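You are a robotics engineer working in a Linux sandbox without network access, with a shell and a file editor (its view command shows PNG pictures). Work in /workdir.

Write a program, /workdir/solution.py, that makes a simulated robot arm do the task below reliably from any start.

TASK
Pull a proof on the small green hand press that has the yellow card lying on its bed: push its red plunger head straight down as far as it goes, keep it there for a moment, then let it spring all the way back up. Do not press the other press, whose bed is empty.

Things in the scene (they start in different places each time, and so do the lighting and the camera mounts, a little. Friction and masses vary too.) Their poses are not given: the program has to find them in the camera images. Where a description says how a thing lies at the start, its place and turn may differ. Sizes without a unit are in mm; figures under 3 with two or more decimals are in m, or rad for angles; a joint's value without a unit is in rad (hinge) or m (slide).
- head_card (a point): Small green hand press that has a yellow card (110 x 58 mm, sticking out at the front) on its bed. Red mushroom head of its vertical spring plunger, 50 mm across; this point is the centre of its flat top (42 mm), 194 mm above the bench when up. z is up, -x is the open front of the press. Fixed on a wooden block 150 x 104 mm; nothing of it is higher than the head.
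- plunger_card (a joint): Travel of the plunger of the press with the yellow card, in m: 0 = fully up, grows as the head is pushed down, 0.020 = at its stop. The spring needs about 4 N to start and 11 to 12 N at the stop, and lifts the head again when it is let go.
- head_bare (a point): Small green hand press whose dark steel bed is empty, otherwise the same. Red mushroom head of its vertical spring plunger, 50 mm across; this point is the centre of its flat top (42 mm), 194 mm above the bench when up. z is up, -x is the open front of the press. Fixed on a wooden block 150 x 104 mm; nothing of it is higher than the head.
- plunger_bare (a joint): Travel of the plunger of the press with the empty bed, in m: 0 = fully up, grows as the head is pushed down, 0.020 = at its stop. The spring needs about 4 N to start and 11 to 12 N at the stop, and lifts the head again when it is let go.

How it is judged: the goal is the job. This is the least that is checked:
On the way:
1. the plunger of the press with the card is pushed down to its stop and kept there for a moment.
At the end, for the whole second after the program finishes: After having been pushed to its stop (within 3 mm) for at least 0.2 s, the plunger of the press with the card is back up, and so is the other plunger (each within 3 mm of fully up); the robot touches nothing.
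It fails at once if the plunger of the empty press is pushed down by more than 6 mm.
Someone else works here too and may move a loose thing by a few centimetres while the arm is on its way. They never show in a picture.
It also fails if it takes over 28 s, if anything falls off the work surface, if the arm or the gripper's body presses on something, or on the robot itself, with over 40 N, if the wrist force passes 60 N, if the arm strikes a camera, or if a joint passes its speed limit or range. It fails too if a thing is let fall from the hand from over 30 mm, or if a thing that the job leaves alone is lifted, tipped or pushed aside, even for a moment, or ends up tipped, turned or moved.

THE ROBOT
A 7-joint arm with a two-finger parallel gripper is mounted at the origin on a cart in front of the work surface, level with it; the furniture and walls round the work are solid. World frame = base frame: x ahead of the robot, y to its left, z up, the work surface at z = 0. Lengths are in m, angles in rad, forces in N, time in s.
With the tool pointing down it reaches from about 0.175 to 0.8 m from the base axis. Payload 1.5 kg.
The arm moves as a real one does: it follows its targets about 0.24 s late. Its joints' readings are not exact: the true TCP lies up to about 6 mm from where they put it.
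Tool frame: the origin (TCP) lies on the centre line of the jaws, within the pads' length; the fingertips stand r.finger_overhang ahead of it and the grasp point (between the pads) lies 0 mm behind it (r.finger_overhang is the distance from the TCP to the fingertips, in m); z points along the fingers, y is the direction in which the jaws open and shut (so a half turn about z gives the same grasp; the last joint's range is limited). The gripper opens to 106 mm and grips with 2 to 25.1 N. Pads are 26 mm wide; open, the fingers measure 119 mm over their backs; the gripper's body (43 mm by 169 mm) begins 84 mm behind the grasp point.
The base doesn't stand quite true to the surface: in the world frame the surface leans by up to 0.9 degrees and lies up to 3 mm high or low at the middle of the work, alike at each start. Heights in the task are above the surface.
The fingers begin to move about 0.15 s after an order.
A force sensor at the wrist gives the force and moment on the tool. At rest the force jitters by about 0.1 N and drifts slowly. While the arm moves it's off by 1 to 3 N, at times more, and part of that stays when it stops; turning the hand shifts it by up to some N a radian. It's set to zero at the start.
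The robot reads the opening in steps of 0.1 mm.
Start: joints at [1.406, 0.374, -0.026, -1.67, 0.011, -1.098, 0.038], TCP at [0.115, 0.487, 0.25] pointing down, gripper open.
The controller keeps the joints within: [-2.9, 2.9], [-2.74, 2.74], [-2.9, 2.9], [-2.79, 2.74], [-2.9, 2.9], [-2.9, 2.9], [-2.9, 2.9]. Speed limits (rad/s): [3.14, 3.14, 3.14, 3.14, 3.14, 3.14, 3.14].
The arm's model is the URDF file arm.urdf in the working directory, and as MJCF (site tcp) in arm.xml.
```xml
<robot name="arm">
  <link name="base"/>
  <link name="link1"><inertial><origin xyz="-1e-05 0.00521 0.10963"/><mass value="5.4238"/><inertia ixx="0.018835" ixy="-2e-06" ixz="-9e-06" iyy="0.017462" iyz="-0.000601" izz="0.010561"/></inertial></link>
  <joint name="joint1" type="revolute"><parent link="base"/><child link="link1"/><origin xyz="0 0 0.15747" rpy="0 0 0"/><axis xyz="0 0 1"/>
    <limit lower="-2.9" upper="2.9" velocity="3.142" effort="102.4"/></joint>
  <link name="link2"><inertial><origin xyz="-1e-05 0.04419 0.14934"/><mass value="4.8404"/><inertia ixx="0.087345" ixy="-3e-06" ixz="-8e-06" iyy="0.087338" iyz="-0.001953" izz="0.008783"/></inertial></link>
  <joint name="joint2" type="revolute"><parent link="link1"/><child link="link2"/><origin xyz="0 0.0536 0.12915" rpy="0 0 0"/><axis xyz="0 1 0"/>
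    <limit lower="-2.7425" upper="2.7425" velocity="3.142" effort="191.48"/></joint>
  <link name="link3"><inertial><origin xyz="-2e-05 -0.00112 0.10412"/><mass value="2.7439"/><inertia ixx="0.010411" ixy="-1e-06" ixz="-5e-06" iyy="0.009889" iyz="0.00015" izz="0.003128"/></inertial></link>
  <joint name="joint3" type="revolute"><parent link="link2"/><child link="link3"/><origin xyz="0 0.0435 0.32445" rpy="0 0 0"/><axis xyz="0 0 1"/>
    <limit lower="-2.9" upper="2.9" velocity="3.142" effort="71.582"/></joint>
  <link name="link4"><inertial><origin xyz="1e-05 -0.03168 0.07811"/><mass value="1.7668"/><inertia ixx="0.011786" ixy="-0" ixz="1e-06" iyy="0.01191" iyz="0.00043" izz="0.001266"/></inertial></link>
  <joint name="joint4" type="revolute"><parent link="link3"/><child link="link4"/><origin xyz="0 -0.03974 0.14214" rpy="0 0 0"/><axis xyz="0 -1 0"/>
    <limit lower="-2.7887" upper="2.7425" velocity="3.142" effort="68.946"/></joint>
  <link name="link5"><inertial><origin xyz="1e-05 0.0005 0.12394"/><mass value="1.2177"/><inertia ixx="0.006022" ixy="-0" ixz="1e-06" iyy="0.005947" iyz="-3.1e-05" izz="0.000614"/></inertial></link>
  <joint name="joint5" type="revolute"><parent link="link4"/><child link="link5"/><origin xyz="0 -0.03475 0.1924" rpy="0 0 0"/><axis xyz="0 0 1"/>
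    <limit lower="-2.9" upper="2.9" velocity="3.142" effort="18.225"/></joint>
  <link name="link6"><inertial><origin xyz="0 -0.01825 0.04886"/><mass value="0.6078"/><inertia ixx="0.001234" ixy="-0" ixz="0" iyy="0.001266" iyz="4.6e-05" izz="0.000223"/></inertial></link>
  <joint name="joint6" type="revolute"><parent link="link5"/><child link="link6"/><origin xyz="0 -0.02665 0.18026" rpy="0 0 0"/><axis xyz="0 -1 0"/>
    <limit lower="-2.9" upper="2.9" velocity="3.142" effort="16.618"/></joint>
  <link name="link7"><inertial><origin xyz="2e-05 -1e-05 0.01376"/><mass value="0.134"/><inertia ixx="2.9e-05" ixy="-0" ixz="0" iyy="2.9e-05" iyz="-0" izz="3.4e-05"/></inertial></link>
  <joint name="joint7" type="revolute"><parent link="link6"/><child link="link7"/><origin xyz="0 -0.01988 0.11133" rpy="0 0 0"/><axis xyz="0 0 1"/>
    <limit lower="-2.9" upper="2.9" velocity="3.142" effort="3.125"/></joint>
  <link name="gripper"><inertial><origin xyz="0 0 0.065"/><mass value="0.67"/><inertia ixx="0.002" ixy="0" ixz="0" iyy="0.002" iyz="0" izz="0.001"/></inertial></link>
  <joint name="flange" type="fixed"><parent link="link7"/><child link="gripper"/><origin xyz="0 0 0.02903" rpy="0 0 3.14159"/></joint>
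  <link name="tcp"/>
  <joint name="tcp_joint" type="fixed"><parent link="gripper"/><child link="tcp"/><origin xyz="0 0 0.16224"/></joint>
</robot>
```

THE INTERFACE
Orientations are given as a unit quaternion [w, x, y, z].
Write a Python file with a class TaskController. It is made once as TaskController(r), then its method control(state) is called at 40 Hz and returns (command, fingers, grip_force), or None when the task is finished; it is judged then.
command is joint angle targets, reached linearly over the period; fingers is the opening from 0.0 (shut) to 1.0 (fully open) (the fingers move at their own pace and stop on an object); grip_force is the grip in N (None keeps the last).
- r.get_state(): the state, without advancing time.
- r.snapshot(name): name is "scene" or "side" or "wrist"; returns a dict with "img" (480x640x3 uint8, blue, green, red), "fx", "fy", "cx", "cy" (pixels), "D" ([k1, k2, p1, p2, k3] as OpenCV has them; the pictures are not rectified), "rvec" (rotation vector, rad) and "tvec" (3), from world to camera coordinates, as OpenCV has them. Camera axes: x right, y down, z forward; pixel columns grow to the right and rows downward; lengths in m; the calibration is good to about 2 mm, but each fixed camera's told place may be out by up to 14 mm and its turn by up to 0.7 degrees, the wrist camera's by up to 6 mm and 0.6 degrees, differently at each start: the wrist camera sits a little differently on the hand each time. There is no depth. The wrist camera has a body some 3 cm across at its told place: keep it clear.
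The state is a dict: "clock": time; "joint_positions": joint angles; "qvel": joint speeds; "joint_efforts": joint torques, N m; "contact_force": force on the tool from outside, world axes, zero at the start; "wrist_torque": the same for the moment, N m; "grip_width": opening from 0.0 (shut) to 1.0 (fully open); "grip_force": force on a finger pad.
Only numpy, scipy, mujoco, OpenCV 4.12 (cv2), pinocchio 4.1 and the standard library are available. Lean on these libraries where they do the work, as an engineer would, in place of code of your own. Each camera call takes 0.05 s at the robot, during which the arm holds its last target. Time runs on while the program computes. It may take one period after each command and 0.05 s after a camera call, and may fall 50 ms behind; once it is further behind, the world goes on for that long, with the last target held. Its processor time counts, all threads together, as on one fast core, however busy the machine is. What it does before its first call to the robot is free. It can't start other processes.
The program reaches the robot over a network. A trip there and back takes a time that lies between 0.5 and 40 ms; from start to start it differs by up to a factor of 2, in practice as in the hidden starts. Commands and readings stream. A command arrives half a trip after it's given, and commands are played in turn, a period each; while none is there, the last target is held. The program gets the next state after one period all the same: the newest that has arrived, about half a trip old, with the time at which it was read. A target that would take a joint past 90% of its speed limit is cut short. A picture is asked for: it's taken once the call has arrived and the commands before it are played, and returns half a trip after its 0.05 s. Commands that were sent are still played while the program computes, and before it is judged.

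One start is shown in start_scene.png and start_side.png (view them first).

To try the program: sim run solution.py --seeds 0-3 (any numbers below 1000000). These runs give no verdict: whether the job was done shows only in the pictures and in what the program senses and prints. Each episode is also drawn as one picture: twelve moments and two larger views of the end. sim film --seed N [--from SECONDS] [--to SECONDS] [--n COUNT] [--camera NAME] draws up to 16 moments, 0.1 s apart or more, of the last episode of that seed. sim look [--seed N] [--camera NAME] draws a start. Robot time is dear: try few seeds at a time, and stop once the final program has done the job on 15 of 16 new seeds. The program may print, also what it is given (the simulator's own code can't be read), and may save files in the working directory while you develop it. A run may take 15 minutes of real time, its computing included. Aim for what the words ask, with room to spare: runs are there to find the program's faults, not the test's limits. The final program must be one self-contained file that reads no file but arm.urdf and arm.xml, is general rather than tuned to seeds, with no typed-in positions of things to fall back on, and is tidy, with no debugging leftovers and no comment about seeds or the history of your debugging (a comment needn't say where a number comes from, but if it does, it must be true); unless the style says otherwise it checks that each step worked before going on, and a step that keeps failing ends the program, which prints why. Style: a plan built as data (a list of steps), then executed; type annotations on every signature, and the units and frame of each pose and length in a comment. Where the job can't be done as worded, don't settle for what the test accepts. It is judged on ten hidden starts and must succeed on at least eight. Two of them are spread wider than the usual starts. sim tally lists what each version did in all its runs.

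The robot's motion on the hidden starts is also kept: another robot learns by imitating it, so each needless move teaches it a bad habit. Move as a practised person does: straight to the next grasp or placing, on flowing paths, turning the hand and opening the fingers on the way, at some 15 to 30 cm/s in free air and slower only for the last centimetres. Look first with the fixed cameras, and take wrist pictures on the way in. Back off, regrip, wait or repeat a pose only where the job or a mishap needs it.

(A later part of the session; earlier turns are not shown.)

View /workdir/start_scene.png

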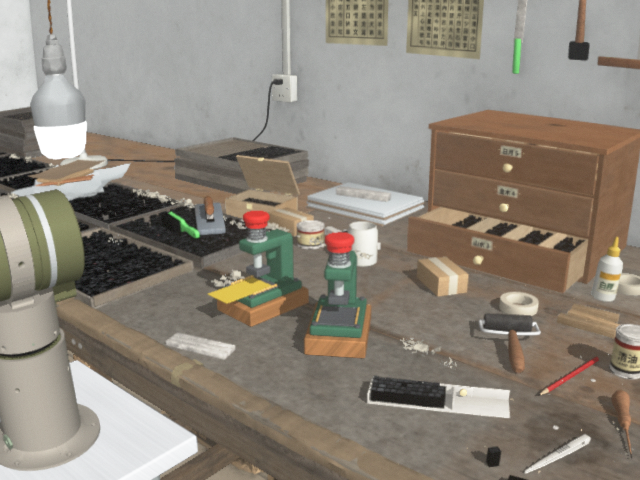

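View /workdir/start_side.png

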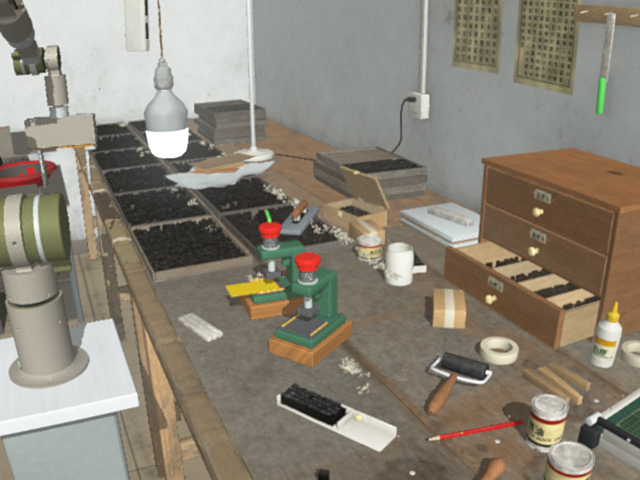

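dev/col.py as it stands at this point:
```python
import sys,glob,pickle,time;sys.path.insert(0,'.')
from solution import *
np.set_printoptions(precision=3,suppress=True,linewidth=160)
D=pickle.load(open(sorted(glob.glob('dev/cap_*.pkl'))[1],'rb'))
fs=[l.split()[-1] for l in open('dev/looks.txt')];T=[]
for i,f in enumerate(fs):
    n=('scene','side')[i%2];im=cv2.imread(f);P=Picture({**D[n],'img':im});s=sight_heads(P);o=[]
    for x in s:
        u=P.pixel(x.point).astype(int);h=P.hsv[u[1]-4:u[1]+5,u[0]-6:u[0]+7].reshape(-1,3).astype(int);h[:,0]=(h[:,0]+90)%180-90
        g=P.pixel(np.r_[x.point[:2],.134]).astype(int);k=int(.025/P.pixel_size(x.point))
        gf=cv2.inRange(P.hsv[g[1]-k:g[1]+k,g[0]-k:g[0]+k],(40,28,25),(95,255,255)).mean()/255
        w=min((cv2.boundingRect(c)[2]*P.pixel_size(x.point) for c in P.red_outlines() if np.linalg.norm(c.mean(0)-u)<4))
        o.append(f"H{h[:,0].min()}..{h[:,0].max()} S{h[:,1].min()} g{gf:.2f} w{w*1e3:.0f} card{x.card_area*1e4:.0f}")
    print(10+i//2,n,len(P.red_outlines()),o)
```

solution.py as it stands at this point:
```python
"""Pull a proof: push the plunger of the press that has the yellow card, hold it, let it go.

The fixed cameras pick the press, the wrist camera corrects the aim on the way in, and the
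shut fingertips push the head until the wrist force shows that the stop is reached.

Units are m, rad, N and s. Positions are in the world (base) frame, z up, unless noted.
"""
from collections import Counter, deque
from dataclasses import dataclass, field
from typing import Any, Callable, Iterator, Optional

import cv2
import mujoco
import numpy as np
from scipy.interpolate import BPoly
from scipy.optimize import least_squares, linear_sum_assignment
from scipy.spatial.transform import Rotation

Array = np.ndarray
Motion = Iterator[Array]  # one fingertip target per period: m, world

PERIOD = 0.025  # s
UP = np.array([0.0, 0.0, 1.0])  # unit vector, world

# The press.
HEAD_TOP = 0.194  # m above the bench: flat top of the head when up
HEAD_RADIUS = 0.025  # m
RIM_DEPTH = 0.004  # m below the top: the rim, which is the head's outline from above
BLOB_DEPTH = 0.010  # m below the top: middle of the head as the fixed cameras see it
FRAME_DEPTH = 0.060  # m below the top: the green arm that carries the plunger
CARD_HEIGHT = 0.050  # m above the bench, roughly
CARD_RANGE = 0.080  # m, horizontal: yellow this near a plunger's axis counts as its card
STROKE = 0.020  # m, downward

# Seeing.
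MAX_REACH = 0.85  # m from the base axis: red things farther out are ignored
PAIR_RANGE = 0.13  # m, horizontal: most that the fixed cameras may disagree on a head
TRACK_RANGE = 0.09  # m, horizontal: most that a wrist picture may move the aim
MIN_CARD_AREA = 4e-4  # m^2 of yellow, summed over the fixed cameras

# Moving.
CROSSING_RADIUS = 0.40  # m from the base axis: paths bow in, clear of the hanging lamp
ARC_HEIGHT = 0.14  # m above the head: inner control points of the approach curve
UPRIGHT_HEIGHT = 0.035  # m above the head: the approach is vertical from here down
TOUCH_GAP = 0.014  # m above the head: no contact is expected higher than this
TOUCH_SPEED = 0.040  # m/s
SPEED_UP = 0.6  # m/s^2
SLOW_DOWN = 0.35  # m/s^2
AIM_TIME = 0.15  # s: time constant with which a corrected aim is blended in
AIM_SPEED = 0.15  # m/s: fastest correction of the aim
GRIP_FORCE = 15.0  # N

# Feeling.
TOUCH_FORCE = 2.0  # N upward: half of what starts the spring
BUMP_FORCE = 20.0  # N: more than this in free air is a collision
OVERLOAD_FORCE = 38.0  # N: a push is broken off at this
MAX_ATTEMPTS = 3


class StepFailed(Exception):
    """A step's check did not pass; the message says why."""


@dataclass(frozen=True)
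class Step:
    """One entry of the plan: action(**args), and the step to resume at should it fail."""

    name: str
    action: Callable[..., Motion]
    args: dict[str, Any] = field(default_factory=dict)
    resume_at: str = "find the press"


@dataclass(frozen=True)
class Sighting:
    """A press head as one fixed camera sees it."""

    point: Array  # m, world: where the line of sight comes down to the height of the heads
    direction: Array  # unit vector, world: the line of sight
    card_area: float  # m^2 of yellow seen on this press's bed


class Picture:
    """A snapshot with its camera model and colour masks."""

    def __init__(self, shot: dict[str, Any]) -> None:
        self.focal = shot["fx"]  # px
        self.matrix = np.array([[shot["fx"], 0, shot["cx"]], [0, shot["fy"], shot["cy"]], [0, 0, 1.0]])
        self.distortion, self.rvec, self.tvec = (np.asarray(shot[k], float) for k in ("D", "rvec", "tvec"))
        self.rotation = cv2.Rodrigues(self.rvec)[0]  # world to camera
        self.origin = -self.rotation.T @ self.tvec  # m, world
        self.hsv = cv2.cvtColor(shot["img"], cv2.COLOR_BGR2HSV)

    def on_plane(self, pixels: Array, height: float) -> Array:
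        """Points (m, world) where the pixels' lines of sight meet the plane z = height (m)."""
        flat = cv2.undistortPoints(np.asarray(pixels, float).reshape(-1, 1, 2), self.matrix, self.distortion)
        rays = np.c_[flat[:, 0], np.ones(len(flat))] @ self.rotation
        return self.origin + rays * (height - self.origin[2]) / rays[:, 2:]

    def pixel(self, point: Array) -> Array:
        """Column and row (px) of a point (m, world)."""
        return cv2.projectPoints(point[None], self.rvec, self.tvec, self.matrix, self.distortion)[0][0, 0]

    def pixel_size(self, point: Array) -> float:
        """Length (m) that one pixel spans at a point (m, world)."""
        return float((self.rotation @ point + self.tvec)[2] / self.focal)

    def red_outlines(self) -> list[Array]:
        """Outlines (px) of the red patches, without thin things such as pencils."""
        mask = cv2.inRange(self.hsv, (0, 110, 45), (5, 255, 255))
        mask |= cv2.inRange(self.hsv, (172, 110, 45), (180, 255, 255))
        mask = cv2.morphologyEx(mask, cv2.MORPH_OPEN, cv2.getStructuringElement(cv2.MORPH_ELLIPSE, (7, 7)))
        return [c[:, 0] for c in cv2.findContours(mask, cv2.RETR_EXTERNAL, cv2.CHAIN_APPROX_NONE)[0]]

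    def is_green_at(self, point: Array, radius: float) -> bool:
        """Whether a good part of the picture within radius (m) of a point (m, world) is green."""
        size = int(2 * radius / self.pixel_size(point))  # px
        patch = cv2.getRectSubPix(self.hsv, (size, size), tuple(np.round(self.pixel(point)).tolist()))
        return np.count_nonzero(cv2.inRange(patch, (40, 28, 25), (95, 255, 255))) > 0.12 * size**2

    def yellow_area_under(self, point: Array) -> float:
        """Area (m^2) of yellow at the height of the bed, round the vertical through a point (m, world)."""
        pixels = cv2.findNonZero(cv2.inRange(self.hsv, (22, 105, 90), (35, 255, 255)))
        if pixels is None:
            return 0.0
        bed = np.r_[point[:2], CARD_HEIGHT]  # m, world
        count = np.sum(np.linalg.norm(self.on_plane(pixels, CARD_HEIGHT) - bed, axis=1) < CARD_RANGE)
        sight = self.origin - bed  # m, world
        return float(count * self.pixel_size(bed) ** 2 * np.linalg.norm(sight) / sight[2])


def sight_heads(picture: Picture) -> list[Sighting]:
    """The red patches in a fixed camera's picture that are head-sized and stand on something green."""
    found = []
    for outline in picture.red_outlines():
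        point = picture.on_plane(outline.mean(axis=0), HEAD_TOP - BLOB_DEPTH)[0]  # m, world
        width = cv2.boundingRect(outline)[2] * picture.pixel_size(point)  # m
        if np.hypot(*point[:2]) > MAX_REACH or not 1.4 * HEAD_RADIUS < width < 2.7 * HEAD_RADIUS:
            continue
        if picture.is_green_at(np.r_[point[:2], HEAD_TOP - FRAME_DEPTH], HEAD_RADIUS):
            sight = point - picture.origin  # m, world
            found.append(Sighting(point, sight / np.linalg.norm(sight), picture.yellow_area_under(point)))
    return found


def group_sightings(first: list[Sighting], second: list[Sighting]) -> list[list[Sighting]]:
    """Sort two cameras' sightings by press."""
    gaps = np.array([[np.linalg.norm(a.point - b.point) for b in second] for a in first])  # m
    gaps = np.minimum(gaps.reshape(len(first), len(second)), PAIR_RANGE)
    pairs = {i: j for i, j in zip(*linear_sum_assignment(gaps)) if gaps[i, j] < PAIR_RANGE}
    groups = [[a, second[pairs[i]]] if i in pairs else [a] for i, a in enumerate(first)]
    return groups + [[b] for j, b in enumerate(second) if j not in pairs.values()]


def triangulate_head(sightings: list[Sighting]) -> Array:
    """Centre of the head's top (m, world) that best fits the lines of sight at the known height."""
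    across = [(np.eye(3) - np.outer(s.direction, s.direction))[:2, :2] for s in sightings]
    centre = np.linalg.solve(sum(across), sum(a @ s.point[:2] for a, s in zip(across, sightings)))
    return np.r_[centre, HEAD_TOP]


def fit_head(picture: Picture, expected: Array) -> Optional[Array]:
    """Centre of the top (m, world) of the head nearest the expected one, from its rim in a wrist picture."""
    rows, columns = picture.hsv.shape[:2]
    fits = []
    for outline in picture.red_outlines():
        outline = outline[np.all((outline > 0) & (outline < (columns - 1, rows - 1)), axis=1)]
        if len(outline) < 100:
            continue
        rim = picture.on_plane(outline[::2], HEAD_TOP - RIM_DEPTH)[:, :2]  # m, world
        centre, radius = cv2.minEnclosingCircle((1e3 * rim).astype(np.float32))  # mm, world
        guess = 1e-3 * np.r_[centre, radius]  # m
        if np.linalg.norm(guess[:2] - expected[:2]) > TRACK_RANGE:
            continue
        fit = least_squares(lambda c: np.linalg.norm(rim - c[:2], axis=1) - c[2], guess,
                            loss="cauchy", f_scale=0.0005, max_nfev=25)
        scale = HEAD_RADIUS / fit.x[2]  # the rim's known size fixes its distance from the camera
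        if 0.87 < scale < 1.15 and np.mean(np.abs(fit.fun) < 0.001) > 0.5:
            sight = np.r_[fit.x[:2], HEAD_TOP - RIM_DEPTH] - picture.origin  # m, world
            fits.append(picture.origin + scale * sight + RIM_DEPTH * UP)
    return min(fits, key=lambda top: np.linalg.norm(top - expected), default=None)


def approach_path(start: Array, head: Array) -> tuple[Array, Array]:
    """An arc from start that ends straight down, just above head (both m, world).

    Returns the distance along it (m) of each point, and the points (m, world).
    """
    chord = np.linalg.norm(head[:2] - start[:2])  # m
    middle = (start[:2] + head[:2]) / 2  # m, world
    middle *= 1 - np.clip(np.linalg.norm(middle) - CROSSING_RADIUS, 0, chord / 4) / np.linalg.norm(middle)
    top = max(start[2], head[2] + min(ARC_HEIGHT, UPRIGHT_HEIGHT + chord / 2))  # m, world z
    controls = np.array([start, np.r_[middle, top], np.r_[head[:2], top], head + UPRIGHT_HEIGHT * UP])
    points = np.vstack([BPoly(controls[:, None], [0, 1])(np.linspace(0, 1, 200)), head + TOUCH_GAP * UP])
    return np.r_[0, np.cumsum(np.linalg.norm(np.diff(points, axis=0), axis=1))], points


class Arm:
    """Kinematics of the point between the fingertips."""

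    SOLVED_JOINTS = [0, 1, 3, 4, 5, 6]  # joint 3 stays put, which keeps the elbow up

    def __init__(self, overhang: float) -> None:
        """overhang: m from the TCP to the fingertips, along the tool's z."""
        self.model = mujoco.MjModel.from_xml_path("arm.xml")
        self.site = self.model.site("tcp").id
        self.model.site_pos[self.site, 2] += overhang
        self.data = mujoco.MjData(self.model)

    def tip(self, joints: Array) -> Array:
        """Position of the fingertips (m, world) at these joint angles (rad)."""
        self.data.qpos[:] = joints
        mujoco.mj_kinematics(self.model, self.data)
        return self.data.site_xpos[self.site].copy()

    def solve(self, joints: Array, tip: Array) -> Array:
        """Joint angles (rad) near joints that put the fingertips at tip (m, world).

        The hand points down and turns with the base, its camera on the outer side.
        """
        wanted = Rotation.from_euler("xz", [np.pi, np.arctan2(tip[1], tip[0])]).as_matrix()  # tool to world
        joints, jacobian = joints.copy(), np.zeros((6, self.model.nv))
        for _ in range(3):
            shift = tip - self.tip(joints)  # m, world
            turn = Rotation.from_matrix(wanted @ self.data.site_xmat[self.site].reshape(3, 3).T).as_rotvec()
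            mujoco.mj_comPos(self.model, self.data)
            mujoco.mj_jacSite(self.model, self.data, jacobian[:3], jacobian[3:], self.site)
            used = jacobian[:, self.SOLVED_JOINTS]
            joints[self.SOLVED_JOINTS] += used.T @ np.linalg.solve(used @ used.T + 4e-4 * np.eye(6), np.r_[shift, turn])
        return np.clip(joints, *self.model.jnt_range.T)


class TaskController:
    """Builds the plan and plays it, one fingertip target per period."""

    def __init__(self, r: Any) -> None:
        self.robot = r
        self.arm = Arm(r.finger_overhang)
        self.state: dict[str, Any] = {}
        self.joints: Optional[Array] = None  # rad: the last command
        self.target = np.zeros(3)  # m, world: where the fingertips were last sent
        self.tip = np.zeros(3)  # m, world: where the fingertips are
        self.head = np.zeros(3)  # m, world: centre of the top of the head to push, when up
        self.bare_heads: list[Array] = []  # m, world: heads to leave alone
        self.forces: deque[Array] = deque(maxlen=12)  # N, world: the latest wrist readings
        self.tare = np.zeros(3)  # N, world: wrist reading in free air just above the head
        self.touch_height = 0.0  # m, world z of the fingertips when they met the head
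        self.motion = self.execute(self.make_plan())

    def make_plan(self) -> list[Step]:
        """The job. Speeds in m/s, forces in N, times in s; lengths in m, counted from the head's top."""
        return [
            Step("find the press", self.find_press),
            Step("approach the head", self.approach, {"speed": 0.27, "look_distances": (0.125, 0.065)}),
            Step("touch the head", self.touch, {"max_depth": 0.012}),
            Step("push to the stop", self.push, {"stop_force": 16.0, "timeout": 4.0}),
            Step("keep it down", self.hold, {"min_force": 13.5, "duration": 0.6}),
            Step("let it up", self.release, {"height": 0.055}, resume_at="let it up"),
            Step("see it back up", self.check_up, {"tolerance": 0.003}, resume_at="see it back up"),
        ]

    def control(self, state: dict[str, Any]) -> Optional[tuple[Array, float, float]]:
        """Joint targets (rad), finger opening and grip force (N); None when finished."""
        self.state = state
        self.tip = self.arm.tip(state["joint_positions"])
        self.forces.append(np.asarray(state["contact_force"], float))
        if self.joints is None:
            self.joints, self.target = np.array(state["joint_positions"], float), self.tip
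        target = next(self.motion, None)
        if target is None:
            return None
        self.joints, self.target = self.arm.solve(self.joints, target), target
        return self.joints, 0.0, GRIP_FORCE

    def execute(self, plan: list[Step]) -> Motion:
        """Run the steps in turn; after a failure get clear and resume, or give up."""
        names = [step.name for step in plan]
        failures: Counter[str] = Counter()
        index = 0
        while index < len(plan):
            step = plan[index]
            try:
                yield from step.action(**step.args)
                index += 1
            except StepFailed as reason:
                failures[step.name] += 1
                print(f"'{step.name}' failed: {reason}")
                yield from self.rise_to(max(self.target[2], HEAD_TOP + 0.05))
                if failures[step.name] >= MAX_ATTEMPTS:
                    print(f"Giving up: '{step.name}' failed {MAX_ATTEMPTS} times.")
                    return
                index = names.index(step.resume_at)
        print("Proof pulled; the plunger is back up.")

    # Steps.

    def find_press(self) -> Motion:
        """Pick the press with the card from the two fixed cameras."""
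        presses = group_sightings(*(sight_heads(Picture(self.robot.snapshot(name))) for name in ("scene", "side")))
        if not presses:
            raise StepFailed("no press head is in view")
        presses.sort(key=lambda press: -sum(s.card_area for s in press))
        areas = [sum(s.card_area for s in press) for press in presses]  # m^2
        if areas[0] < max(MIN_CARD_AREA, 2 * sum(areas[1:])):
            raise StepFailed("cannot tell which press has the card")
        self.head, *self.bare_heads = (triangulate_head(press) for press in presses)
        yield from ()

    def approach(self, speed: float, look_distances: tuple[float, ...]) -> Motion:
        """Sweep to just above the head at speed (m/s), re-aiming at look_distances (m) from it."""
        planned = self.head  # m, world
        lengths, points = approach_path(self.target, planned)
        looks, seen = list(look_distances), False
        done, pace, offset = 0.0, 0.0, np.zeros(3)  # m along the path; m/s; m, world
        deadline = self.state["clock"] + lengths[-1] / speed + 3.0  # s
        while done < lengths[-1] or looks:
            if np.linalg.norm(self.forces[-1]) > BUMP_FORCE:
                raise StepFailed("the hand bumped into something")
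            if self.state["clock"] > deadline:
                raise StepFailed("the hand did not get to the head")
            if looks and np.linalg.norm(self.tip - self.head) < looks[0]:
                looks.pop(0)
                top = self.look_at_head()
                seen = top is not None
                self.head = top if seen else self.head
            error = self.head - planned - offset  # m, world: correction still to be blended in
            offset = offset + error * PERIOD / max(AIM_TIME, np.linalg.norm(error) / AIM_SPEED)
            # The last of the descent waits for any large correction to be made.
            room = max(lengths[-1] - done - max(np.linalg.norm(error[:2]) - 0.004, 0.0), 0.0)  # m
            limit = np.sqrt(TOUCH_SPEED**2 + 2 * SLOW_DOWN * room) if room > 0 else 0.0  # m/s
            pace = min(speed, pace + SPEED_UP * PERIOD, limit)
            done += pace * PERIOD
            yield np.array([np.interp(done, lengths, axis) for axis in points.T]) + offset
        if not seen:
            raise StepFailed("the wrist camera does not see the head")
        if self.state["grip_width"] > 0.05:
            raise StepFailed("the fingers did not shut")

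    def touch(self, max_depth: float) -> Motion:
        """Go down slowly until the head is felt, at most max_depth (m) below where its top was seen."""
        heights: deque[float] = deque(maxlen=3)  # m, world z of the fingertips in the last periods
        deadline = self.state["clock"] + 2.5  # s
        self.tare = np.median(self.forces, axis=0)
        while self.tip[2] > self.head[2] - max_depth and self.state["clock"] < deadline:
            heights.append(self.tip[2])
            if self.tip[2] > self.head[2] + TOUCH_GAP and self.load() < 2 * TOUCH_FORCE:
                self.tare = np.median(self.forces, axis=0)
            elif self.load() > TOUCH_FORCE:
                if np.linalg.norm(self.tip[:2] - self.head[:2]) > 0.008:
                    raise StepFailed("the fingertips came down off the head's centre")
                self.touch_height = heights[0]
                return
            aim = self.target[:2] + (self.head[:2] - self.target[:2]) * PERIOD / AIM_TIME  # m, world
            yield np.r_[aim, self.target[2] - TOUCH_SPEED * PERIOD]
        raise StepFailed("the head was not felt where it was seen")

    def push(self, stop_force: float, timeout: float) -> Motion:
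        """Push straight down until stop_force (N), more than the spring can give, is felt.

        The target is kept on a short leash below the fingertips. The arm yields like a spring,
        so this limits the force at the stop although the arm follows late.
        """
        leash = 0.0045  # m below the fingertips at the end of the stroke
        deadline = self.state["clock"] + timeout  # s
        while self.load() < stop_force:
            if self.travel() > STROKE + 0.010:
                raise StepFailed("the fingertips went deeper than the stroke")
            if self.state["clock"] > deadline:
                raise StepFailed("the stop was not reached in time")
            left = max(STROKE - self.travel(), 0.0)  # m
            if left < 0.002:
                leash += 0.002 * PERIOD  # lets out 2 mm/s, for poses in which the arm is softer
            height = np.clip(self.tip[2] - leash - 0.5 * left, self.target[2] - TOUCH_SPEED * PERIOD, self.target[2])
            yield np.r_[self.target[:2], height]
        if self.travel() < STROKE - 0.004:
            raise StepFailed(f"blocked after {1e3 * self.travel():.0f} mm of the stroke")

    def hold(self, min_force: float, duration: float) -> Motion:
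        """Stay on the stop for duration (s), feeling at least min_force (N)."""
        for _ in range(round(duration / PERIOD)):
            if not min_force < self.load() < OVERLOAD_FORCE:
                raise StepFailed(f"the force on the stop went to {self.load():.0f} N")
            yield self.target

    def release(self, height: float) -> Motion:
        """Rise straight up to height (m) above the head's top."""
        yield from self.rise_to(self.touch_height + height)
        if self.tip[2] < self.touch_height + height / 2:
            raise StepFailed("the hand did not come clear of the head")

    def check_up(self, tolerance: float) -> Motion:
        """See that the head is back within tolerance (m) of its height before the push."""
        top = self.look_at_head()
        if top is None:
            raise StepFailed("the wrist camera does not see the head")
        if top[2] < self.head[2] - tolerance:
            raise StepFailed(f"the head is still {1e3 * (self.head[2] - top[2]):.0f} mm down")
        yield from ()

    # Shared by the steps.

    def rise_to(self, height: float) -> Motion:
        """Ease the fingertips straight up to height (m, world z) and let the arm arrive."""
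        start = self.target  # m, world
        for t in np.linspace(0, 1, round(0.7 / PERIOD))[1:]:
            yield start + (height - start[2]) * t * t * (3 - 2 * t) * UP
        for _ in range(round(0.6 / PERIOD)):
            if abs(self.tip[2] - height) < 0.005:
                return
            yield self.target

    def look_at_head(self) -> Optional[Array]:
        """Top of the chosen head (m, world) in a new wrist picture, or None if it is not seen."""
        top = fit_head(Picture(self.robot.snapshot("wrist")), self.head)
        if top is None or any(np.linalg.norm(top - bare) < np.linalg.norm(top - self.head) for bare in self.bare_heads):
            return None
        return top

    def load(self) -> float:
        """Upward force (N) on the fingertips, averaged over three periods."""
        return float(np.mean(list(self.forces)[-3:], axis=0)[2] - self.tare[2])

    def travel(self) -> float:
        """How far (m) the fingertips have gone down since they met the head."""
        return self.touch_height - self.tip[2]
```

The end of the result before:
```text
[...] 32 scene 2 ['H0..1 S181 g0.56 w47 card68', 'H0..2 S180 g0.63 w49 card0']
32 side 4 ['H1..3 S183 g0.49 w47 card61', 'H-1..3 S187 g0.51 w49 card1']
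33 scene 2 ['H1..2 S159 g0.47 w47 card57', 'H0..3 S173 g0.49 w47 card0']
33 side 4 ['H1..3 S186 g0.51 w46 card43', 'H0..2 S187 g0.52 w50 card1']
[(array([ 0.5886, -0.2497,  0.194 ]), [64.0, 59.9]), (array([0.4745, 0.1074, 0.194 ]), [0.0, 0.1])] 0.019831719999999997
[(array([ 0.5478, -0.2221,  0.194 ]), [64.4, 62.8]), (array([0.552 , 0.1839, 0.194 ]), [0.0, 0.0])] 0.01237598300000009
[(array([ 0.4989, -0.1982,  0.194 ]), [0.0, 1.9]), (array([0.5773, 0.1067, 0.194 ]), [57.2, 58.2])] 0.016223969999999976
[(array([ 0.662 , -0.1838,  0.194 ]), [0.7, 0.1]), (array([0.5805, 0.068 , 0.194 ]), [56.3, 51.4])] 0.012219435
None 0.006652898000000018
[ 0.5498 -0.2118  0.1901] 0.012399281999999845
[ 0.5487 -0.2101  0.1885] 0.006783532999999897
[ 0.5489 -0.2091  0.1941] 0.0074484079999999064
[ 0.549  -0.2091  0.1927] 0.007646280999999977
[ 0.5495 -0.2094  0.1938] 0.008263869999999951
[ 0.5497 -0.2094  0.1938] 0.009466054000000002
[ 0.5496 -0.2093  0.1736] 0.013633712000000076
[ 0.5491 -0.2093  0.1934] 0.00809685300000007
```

```bash
cd /workdir; python3 - <<'E'
s=open('solution.py').read()
old=s[s.index("        width = cv2.boundingRect(outline)[2]"):s.index("        if picture.is_green_at(np.r_")]
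new='''        width, height = np.array(cv2.boundingRect(outline)[2:]) * picture.pixel_size(point)  # m
        if np.hypot(*point[:2]) > MAX_REACH or not 1.4 * HEAD_RADIUS < width < 2.7 * HEAD_RADIUS or height > width:
            continue
'''
open('solution.py','w').write(s.replace(old,new))
E
python3 dev/col.py | grep -c "card.*card"
cat > dev/tail.py <<'E'

import pickle, time
np.set_printoptions(precision=1,suppress=True,linewidth=160)
_T=TaskController
class TaskController(_T):
    def __init__(s,r):
        s.log=[];s.pics=[];super().__init__(r)
    def make_plan(s):
        def w(st):
            def a(**k):
                yield from st.action(**k)
                print('%.2f'%s.state['clock'],st.name,'tip',s.tip*1e3,'head',s.head*1e3,'load %.1f travel %.1f'%(s.load(),s.travel()*1e3))
            return Step(st.name,a,st.args,st.resume_at)
        return [w(x) for x in super().make_plan()]
    def look_at_head(s):
        r=s.robot
        class R:
            def snapshot(_,n): c=r.snapshot(n);s.pics.append(c);return c
        s.robot=R();t=super().look_at_head();s.robot=r
        print('   look %.2f'%s.state['clock'],None if t is None else (t-s.head)*1e3);return t
    def hold(s,**k):
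        yield from super().hold(**k);s.pics.append(s.robot.snapshot('wrist'))
    def control(s,st):
        o=super().control(st);s.log.append(np.r_[st['clock'],s.target,s.tip,st['contact_force']])
        if o is None: pickle.dump((s.log,s.pics),open(f'/workdir/dev/run_{time.time_ns()}.pkl','wb'))
        return o
E
cat solution.py dev/tail.py > dev/dbg.py; sim run dev/dbg.py --seeds 11,20,27 || sim run dev/dbg.py --seeds 25-27
```

```text
48
seed 11: ran (7.76 s)
  peaks (forces smoothed over 0.04 s; joint_speed as a share of its limit): {'wrist_N': 19.12, 'joint_speed': 0.19}
  printed:
    0.00 find the press tip [113.  483.3 232.6] head [597.9 195.6 194. ] load 0.0 travel -232.6
       look 2.47 [  7.7 -13.   -3.6]
       look 2.86 [-2.   2.   0.9]
    3.10 approach the head tip [603.1 185.4 221.9] head [603.6 184.6 191.3] load 0.3 travel -221.9
    3.60 touch the head tip [603.8 184.8 195.9] head [603.6 184.6 191.3] load 3.0 travel 1.7
    4.78 push to the stop tip [603.7 184.9 176.6] head [603.6 184.6 191.3] load 16.1 travel 21.1
    5.38 keep it down tip [603.7 184.9 176.5] head [603.6 184.6 191.3] load 18.4 travel 21.1
    6.39 let it up tip [603.4 184.4 248.1] head [603.6 184.6 191.3] load 0.2 travel -50.5
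       look 6.39 [-0.9  0.4 -1.1]
    6.39 see it back up tip [603.4 184.4 248.1] head [603.6 184.6 191.3] load 0.2 travel -50.5
    Proof pulled; the plunger is back up.
seed 20: ran (8.47 s)
  peaks (forces smoothed over 0.04 s; joint_speed as a share of its limit): {'wrist_N': 20.53, 'joint_speed': 0.23}
  printed:
    0.00 find the press tip [113.  483.3 232.6] head [ 564.9 -160.1  194. ] load 0.0 travel -232.6
       look 3.25 [ 4.5  9.2 -2.7]
       look 3.62 [0.2 0.8 3. ]
    3.86 approach the head tip [ 567.9 -150.7  224.8] head [ 569.6 -150.1  194.3] load 0.6 travel -224.8
    4.43 touch the head tip [ 569.7 -150.4  195.2] head [ 569.6 -150.1  194.3] load 2.1 travel 1.6
    5.48 push to the stop tip [ 569.6 -150.4  175.9] head [ 569.6 -150.1  194.3] load 16.4 travel 20.9
    6.08 keep it down tip [ 569.6 -150.4  175.9] head [ 569.6 -150.1  194.3] load 19.7 travel 20.9
    7.10 let it up tip [ 569.3 -149.8  247.4] head [ 569.6 -150.1  194.3] load 0.2 travel -50.6
       look 7.10 [ 0.2 -0.   0.1]
    7.10 see it back up tip [ 569.3 -149.8  247.4] head [ 569.6 -150.1  194.3] load 0.2 travel -50.6
    Proof pulled; the plunger is back up.
seed 27: ran (9.15 s)
  peaks (forces smoothed over 0.04 s; joint_speed as a share of its limit): {'wrist_N': 17.81, 'joint_speed': 0.22}
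  printed:
    0.00 find the press tip [113.  483.3 232.6] head [695.9 -90.2 194. ] load 0.0 travel -232.6
       look 3.34 [ 8.8 -3.6 -6. ]
       look 3.73 [-1.   0.9  0.1]
    3.97 approach the head tip [701.7 -92.  219.1] head [703.8 -92.9 188.1] load -0.6 travel -219.1
    4.44 touch the head tip [703.9 -92.8 194. ] head [703.8 -92.9 188.1] load 2.1 travel 1.6
    6.17 push to the stop tip [703.8 -92.8 174.8] head [703.8 -92.9 188.1] load 16.0 travel 20.8
    6.77 keep it down tip [703.9 -92.9 174.8] head [703.8 -92.9 188.1] load 17.1 travel 20.8
    7.78 let it up tip [703.6 -93.1 246.2] head [703.8 -92.9 188.1] load 0.1 travel -50.5
       look 7.78 [-0.1  0.3 -1. ]
    7.78 see it back up tip [703.6 -93.1 246.2] head [703.8 -92.9 188.1] load 0.1 travel -50.5
    Proof pulled; the plunger is back up.
seed 11 drawn, picture: /workdir/pics/film_8_11.png
seed 20 drawn, picture: /workdir/pics/film_8_20.png
seed 27 drawn, picture: /workdir/pics/film_8_27.png
3 run
```

```bash
cd /workdir; cat > dev/show.py <<'E'
import pickle,glob,numpy as np,cv2,sys
np.set_printoptions(precision=1,suppress=True,linewidth=200)
fs=sorted(glob.glob('dev/run_*.pkl'))[-int(sys.argv[1]):];rows=[]
for f in fs:
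    L,P=pickle.load(open(f,'rb'));L=np.array(L)
    rows.append(np.hstack([cv2.resize(p['img'],(400,300)) for p in P[:4]]))
    v=np.linalg.norm(L[4:,4:7]-L[:-4,4:7],axis=1)/(L[4:,0]-L[:-4,0])
    print('speed cm/s',(v[::5]*100).round().astype(int));print('fz',L[::5,9]);print('gaps',np.sort(np.diff(L[:,0]))[-6:]*1e3)
cv2.imwrite('pics/m.png',np.vstack(rows))
E
python3 dev/show.py 3
```

View /workdir/pics/m.png

View /workdir/pics/film_8_11.png

```text
speed cm/s [ 0  2  5 12 19 24 26 27 27 27 27 27 27 27 27 27 27 27 27 27 27 27 27 27 27 25 15 16  9  7  5  5  4  3  4  3  2  2  1  1  0  0  0  0  0  0  0  0  0  8 13 16 13  7]
fz [ 0.   0.7 -0.1 -0.3 -0.4 -0.9  0.4  1.8  0.6 -0.4  0.3  0.  -1.   0.5  0.6  1.  -0.   1.7  1.5  0.6  0.1  1.4  0.7  0.9  1.7  1.7 -0.1  1.2  1.   0.5  0.1 -0.3  0.3  0.5  5.7  6.1  8.1  8.9  9.7
 10.2 10.9 14.8 17.5 19.2 19.7 20.  20.  20.  20.   8.9  3.9 -0.   0.   1.   0.1]
gaps [ 25.   25.   91.6  91.7  91.7 150. ]
speed cm/s [ 0  2  6 12 20 24 26 27 27 27 27 27 27 27 27 27 27 27 27 27 27 27 27 27 27 27 23 19 18  8  7  6  4  3  4  3  2  2  1  1  1  1  0  0  0  0  0  0  0  0  0  0  0  0  1 12 13 16 11  5]
fz [ 0.   0.2 -0.4 -0.3 -0.   0.8  0.1  0.7 -0.2  0.6  0.4 -0.2  0.4 -1.4  0.8 -0.2  1.4  0.6  0.2 -1.3  0.1  1.2  0.5  0.8  0.1 -0.5 -1.4 -0.5  1.1 -1.3 -0.1  0.  -0.  -0.1  4.6  5.8  7.   8.6  9.
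  9.9 10.2 10.3 10.3 12.2 13.7 14.6 15.3 15.9 16.5 16.9 17.1 17.1 17.1 17.1 15.7  7.6  3.3 -0.   0.6  0.8]
gaps [ 25.   25.   83.3  91.6  91.7 141.7]
speed cm/s [ 0  1  5 12 19 24 26 27 27 27 27 27 27 27 27 27 27 27 27 22 17 17 10  7  5  4  4  4  4  3  2  1  1  1  0  0  0  0  0  0  0  0  0  3 12 14 15 10]
fz [ 0.   0.  -0.2 -0.8 -0.9 -1.   0.9  0.6 -1.6 -0.7 -0.8  0.4 -0.   1.2  1.1 -0.8 -0.4 -0.1  0.2  1.1  0.3  0.9  0.   0.2 -0.4 -0.3  0.6  4.2  5.4  7.1  8.7  9.1  9.7 10.2 10.6 13.7 16.  17.4 18.
 18.4 18.2 18.4 18.3 14.2  6.4  1.5  0.6  1.   0. ]
gaps [ 25.   25.   91.6  91.7  91.7 141.7]
```

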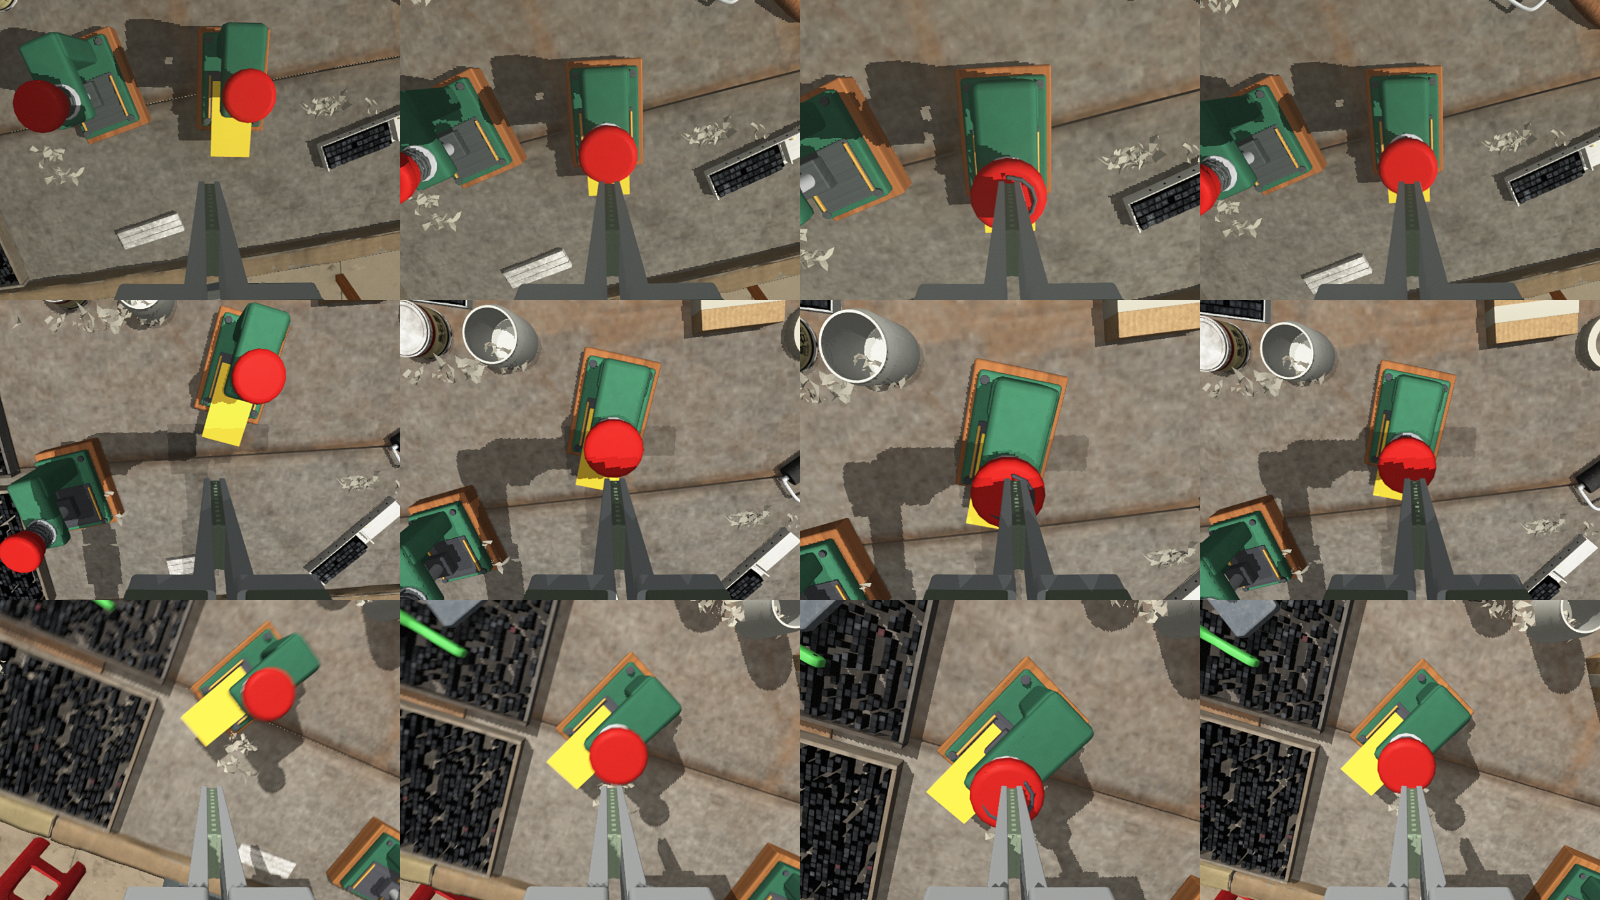

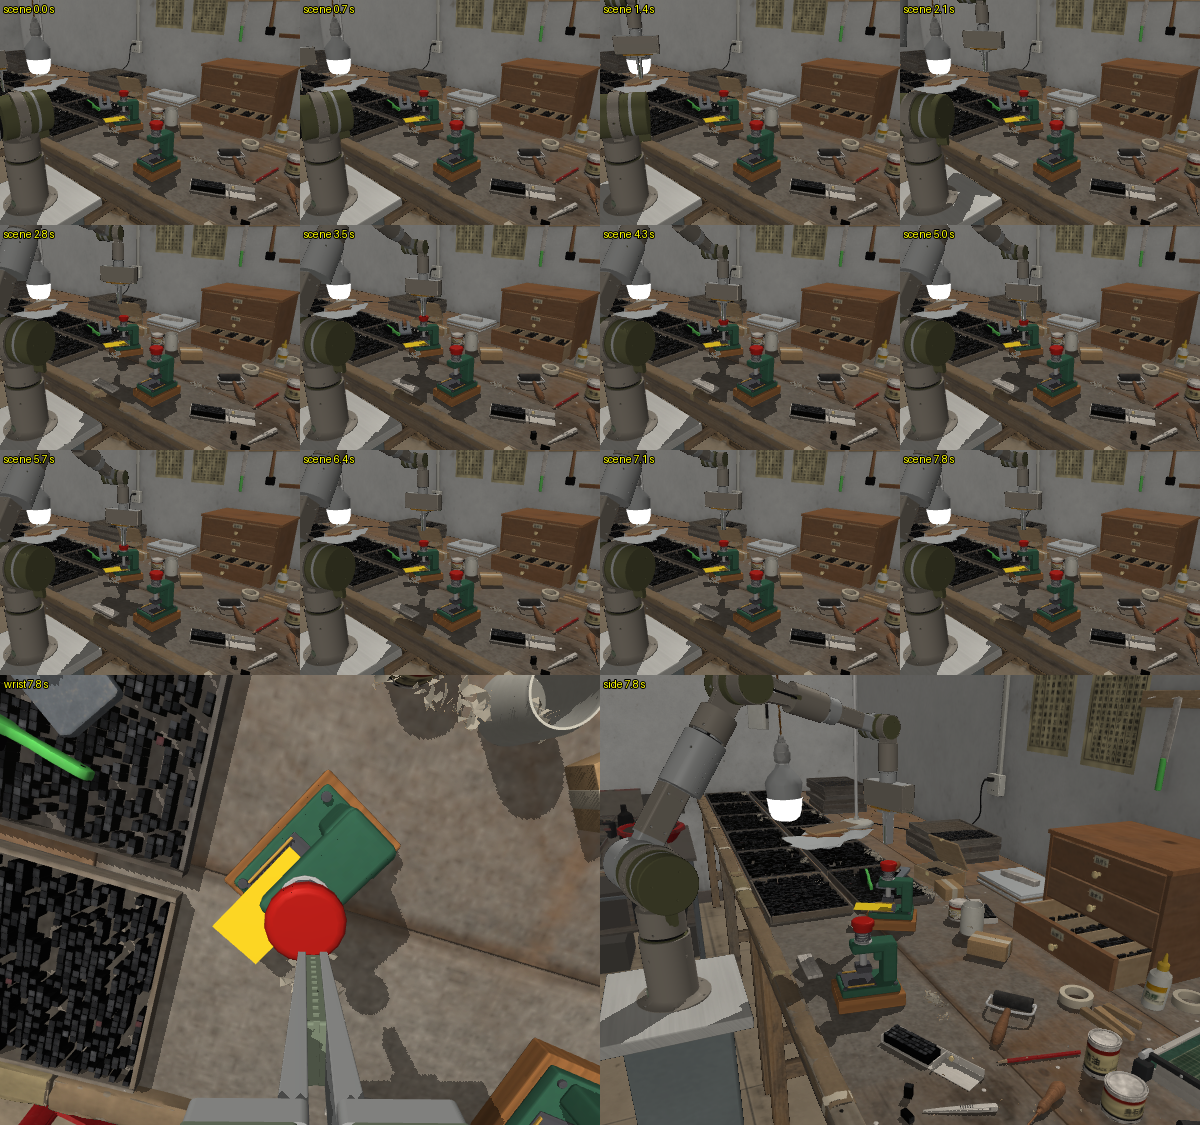

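```bash
cd /workdir; python3 - <<'E'
s=open('solution.py').read()
s=s.replace("""        leash = 0.0045  # m below the fingertips at the end of the stroke
""","""        leash = LEASH_PER_REACH * np.hypot(*self.tip[:2])  # m below the fingertips at the end of the stroke
""")
s=s.replace("""            left = max(STROKE - self.travel(), 0.0)  # m
            if left < 0.002:
                leash += 0.002 * PERIOD  # lets out 2 mm/s, for poses in which the arm is softer
""","""            if self.load() < TOUCH_FORCE / 2:  # not on the head yet: the touch was sensor noise
                self.touch_height = self.tip[2]
            left = max(STROKE - self.travel(), 0.0)  # m
            if left < STROKE / 5:
                leash += LEASH_CREEP * PERIOD
""")
s=s.replace("""MAX_ATTEMPTS = 3
""","""LEASH_PER_REACH = 0.008  # m of leash per m from the base axis: the arm is softer farther out
LEASH_CREEP = 0.0015  # m/s: the leash is let out near the stop until the force is there

MAX_ATTEMPTS = 3  # of any one step
""")
open('solution.py','w').write(s)
E
cat solution.py dev/tail.py > dev/dbg.py
cat dev/dbg.py - > dev/fault.py <<'E'
_U=TaskController
class TaskController(_U):
    n=0
    def find_press(s):
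        yield from super().find_press()
        if s.n==0: s.head=s.head+[-.035,.035,0]   # as if the press was moved after the first look
    def touch(s,**k):
        s.n+=1
        if s.n==1: s.head=s.head+[0,0,.022]   # head is not where it was seen
        yield from super().touch(**k)
E
sim run dev/dbg.py --seeds 19; sim run dev/fault.py --seeds 30; python3 dev/show.py 2
```

View /workdir/pics/m.png

```text
seed 19: ran (7.76 s)
  peaks (forces smoothed over 0.04 s; joint_speed as a share of its limit): {'wrist_N': 24.99, 'joint_speed': 0.27}
  printed:
    0.00 find the press tip [113.  483.3 232.6] head [ 412.1 -111.3  194. ] load 0.0 travel -232.6
       look 2.82 [  5.9 -11.4   1. ]
       look 3.18 [-1.1  2.  -5.8]
    3.42 approach the head tip [ 416.2 -119.7  227.5] head [ 416.9 -120.7  189.2] load -0.3 travel -227.5
    3.92 touch the head tip [ 417.2 -120.7  195.8] head [ 416.9 -120.7  189.2] load 3.5 travel 1.5
    4.78 push to the stop tip [ 417.1 -120.7  177.3] head [ 416.9 -120.7  189.2] load 16.3 travel 20.0
    5.38 keep it down tip [ 417.1 -120.7  177.3] head [ 416.9 -120.7  189.2] load 24.0 travel 20.1
    6.39 let it up tip [ 416.4 -120.7  248.1] head [ 416.9 -120.7  189.2] load 0.3 travel -50.7
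       look 6.39 [-0.   1.3  2.7]
    6.39 see it back up tip [ 416.4 -120.7  248.1] head [ 416.9 -120.7  189.2] load 0.3 travel -50.7
    Proof pulled; the plunger is back up.
seed 19 drawn, picture: /workdir/pics/film_9_19.png
1 run
seed 30: ran (9.17 s)
  peaks (forces smoothed over 0.04 s; joint_speed as a share of its limit): {'wrist_N': 20.55, 'joint_speed': 0.19}
  printed:
    0.00 find the press tip [113.  483.3 232.6] head [513.4 201.9 194. ] load 0.0 travel -232.6
       look 2.19 [ 39.1 -27.5  -0.2]
       look 2.65 [-1.6 -0.4 -2.6]
    2.88 approach the head tip [545.8 179.1 224.7] head [550.9 174.  191.2] load 0.8 travel -224.7
    'touch the head' failed: the head was not felt where it was seen
    4.13 find the press tip [551.2 173.8 239.8] head [548.1 166.1 194. ] load -0.1 travel -239.8
       look 4.13 [ 1.4  8.9 -4.1]
       look 4.33 [ 0.1 -0.1  0.1]
    4.87 approach the head tip [549.8 173.9 224.2] head [549.6 174.9 190. ] load -0.6 travel -224.2
    5.34 touch the head tip [549.8 174.7 195.9] head [549.6 174.9 190. ] load 2.4 travel 1.3
    6.22 push to the stop tip [549.7 174.8 177. ] head [549.6 174.9 190. ] load 16.1 travel 20.2
    6.82 keep it down tip [549.7 174.8 177. ] head [549.6 174.9 190. ] load 20.1 travel 20.3
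    7.81 let it up tip [549.2 175.3 247.4] head [549.6 174.9 190. ] load -0.0 travel -50.1
       look 7.81 [-0.1 -0.  -0.2]
    7.81 see it back up tip [549.2 175.3 247.4] head [549.6 174.9 190. ] load -0.0 travel -50.1
    Proof pulled; the plunger is back up.
seed 30 drawn, picture: /workdir/pics/film_10_30.png
1 run
speed cm/s [ 0  2  5 12 19 24 26 27 27 27 27 27 27 27 27 27 27 27 27 27 27 26 19 18 15  9  9  6  5  3  4  3  2  2  1  0  0  0  0  0  0  0  0  4 12 14 14  9]
fz [ 0.   0.1 -0.6 -1.1 -0.8 -0.9 -0.6  0.4  0.1 -1.5 -2.6 -0.2 -0.3 -0.5 -0.2  0.7 -0.2  0.3 -0.6 -0.9 -0.7 -0.2 -0.5 -0.2  0.3 -0.9  0.9  0.   0.1  3.1  4.8  6.5  8.2  9.   9.5 10.  16.3 20.8 22.8
 23.6 23.8 23.9 23.8 14.9  7.   0.2 -1.2 -1.   0.2]
gaps [ 25.   25.   91.6  91.7  91.7 141.7]
speed cm/s [ 0  2  6 12 20 24 26 27 27 27 27 27 27 27 27 27 26 20 20 21 13  8  8  5  4  2  0  6 11 11  8  1  0  2 10 11  7  5  4  4  4  3  2  2  1  0  0  0  0  0  0  0  0  6 12 15 14  8]
fz [ 0.   0.5 -0.   0.3 -0.3 -0.6 -0.6 -0.4 -0.8 -0.1 -0.7 -0.6  0.3 -1.6  0.4 -0.6  0.9 -0.4  0.5 -0.2  0.2  1.  -0.4  0.1  0.5  2.   4.1  2.5 -1.  -0.4  0.1 -0.3 -0.1 -0.4  0.6 -0.9  0.1 -0.4 -0.
  3.8  5.2  7.1  8.6  9.6 10.3 13.4 16.5 18.6 19.5 19.8 19.8 19.8 19.8  9.3  5.7  0.5 -0.9 -0.9 -0.6]
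gaps [ 83.3  83.3  83.4  91.6 141.7 200. ]
```

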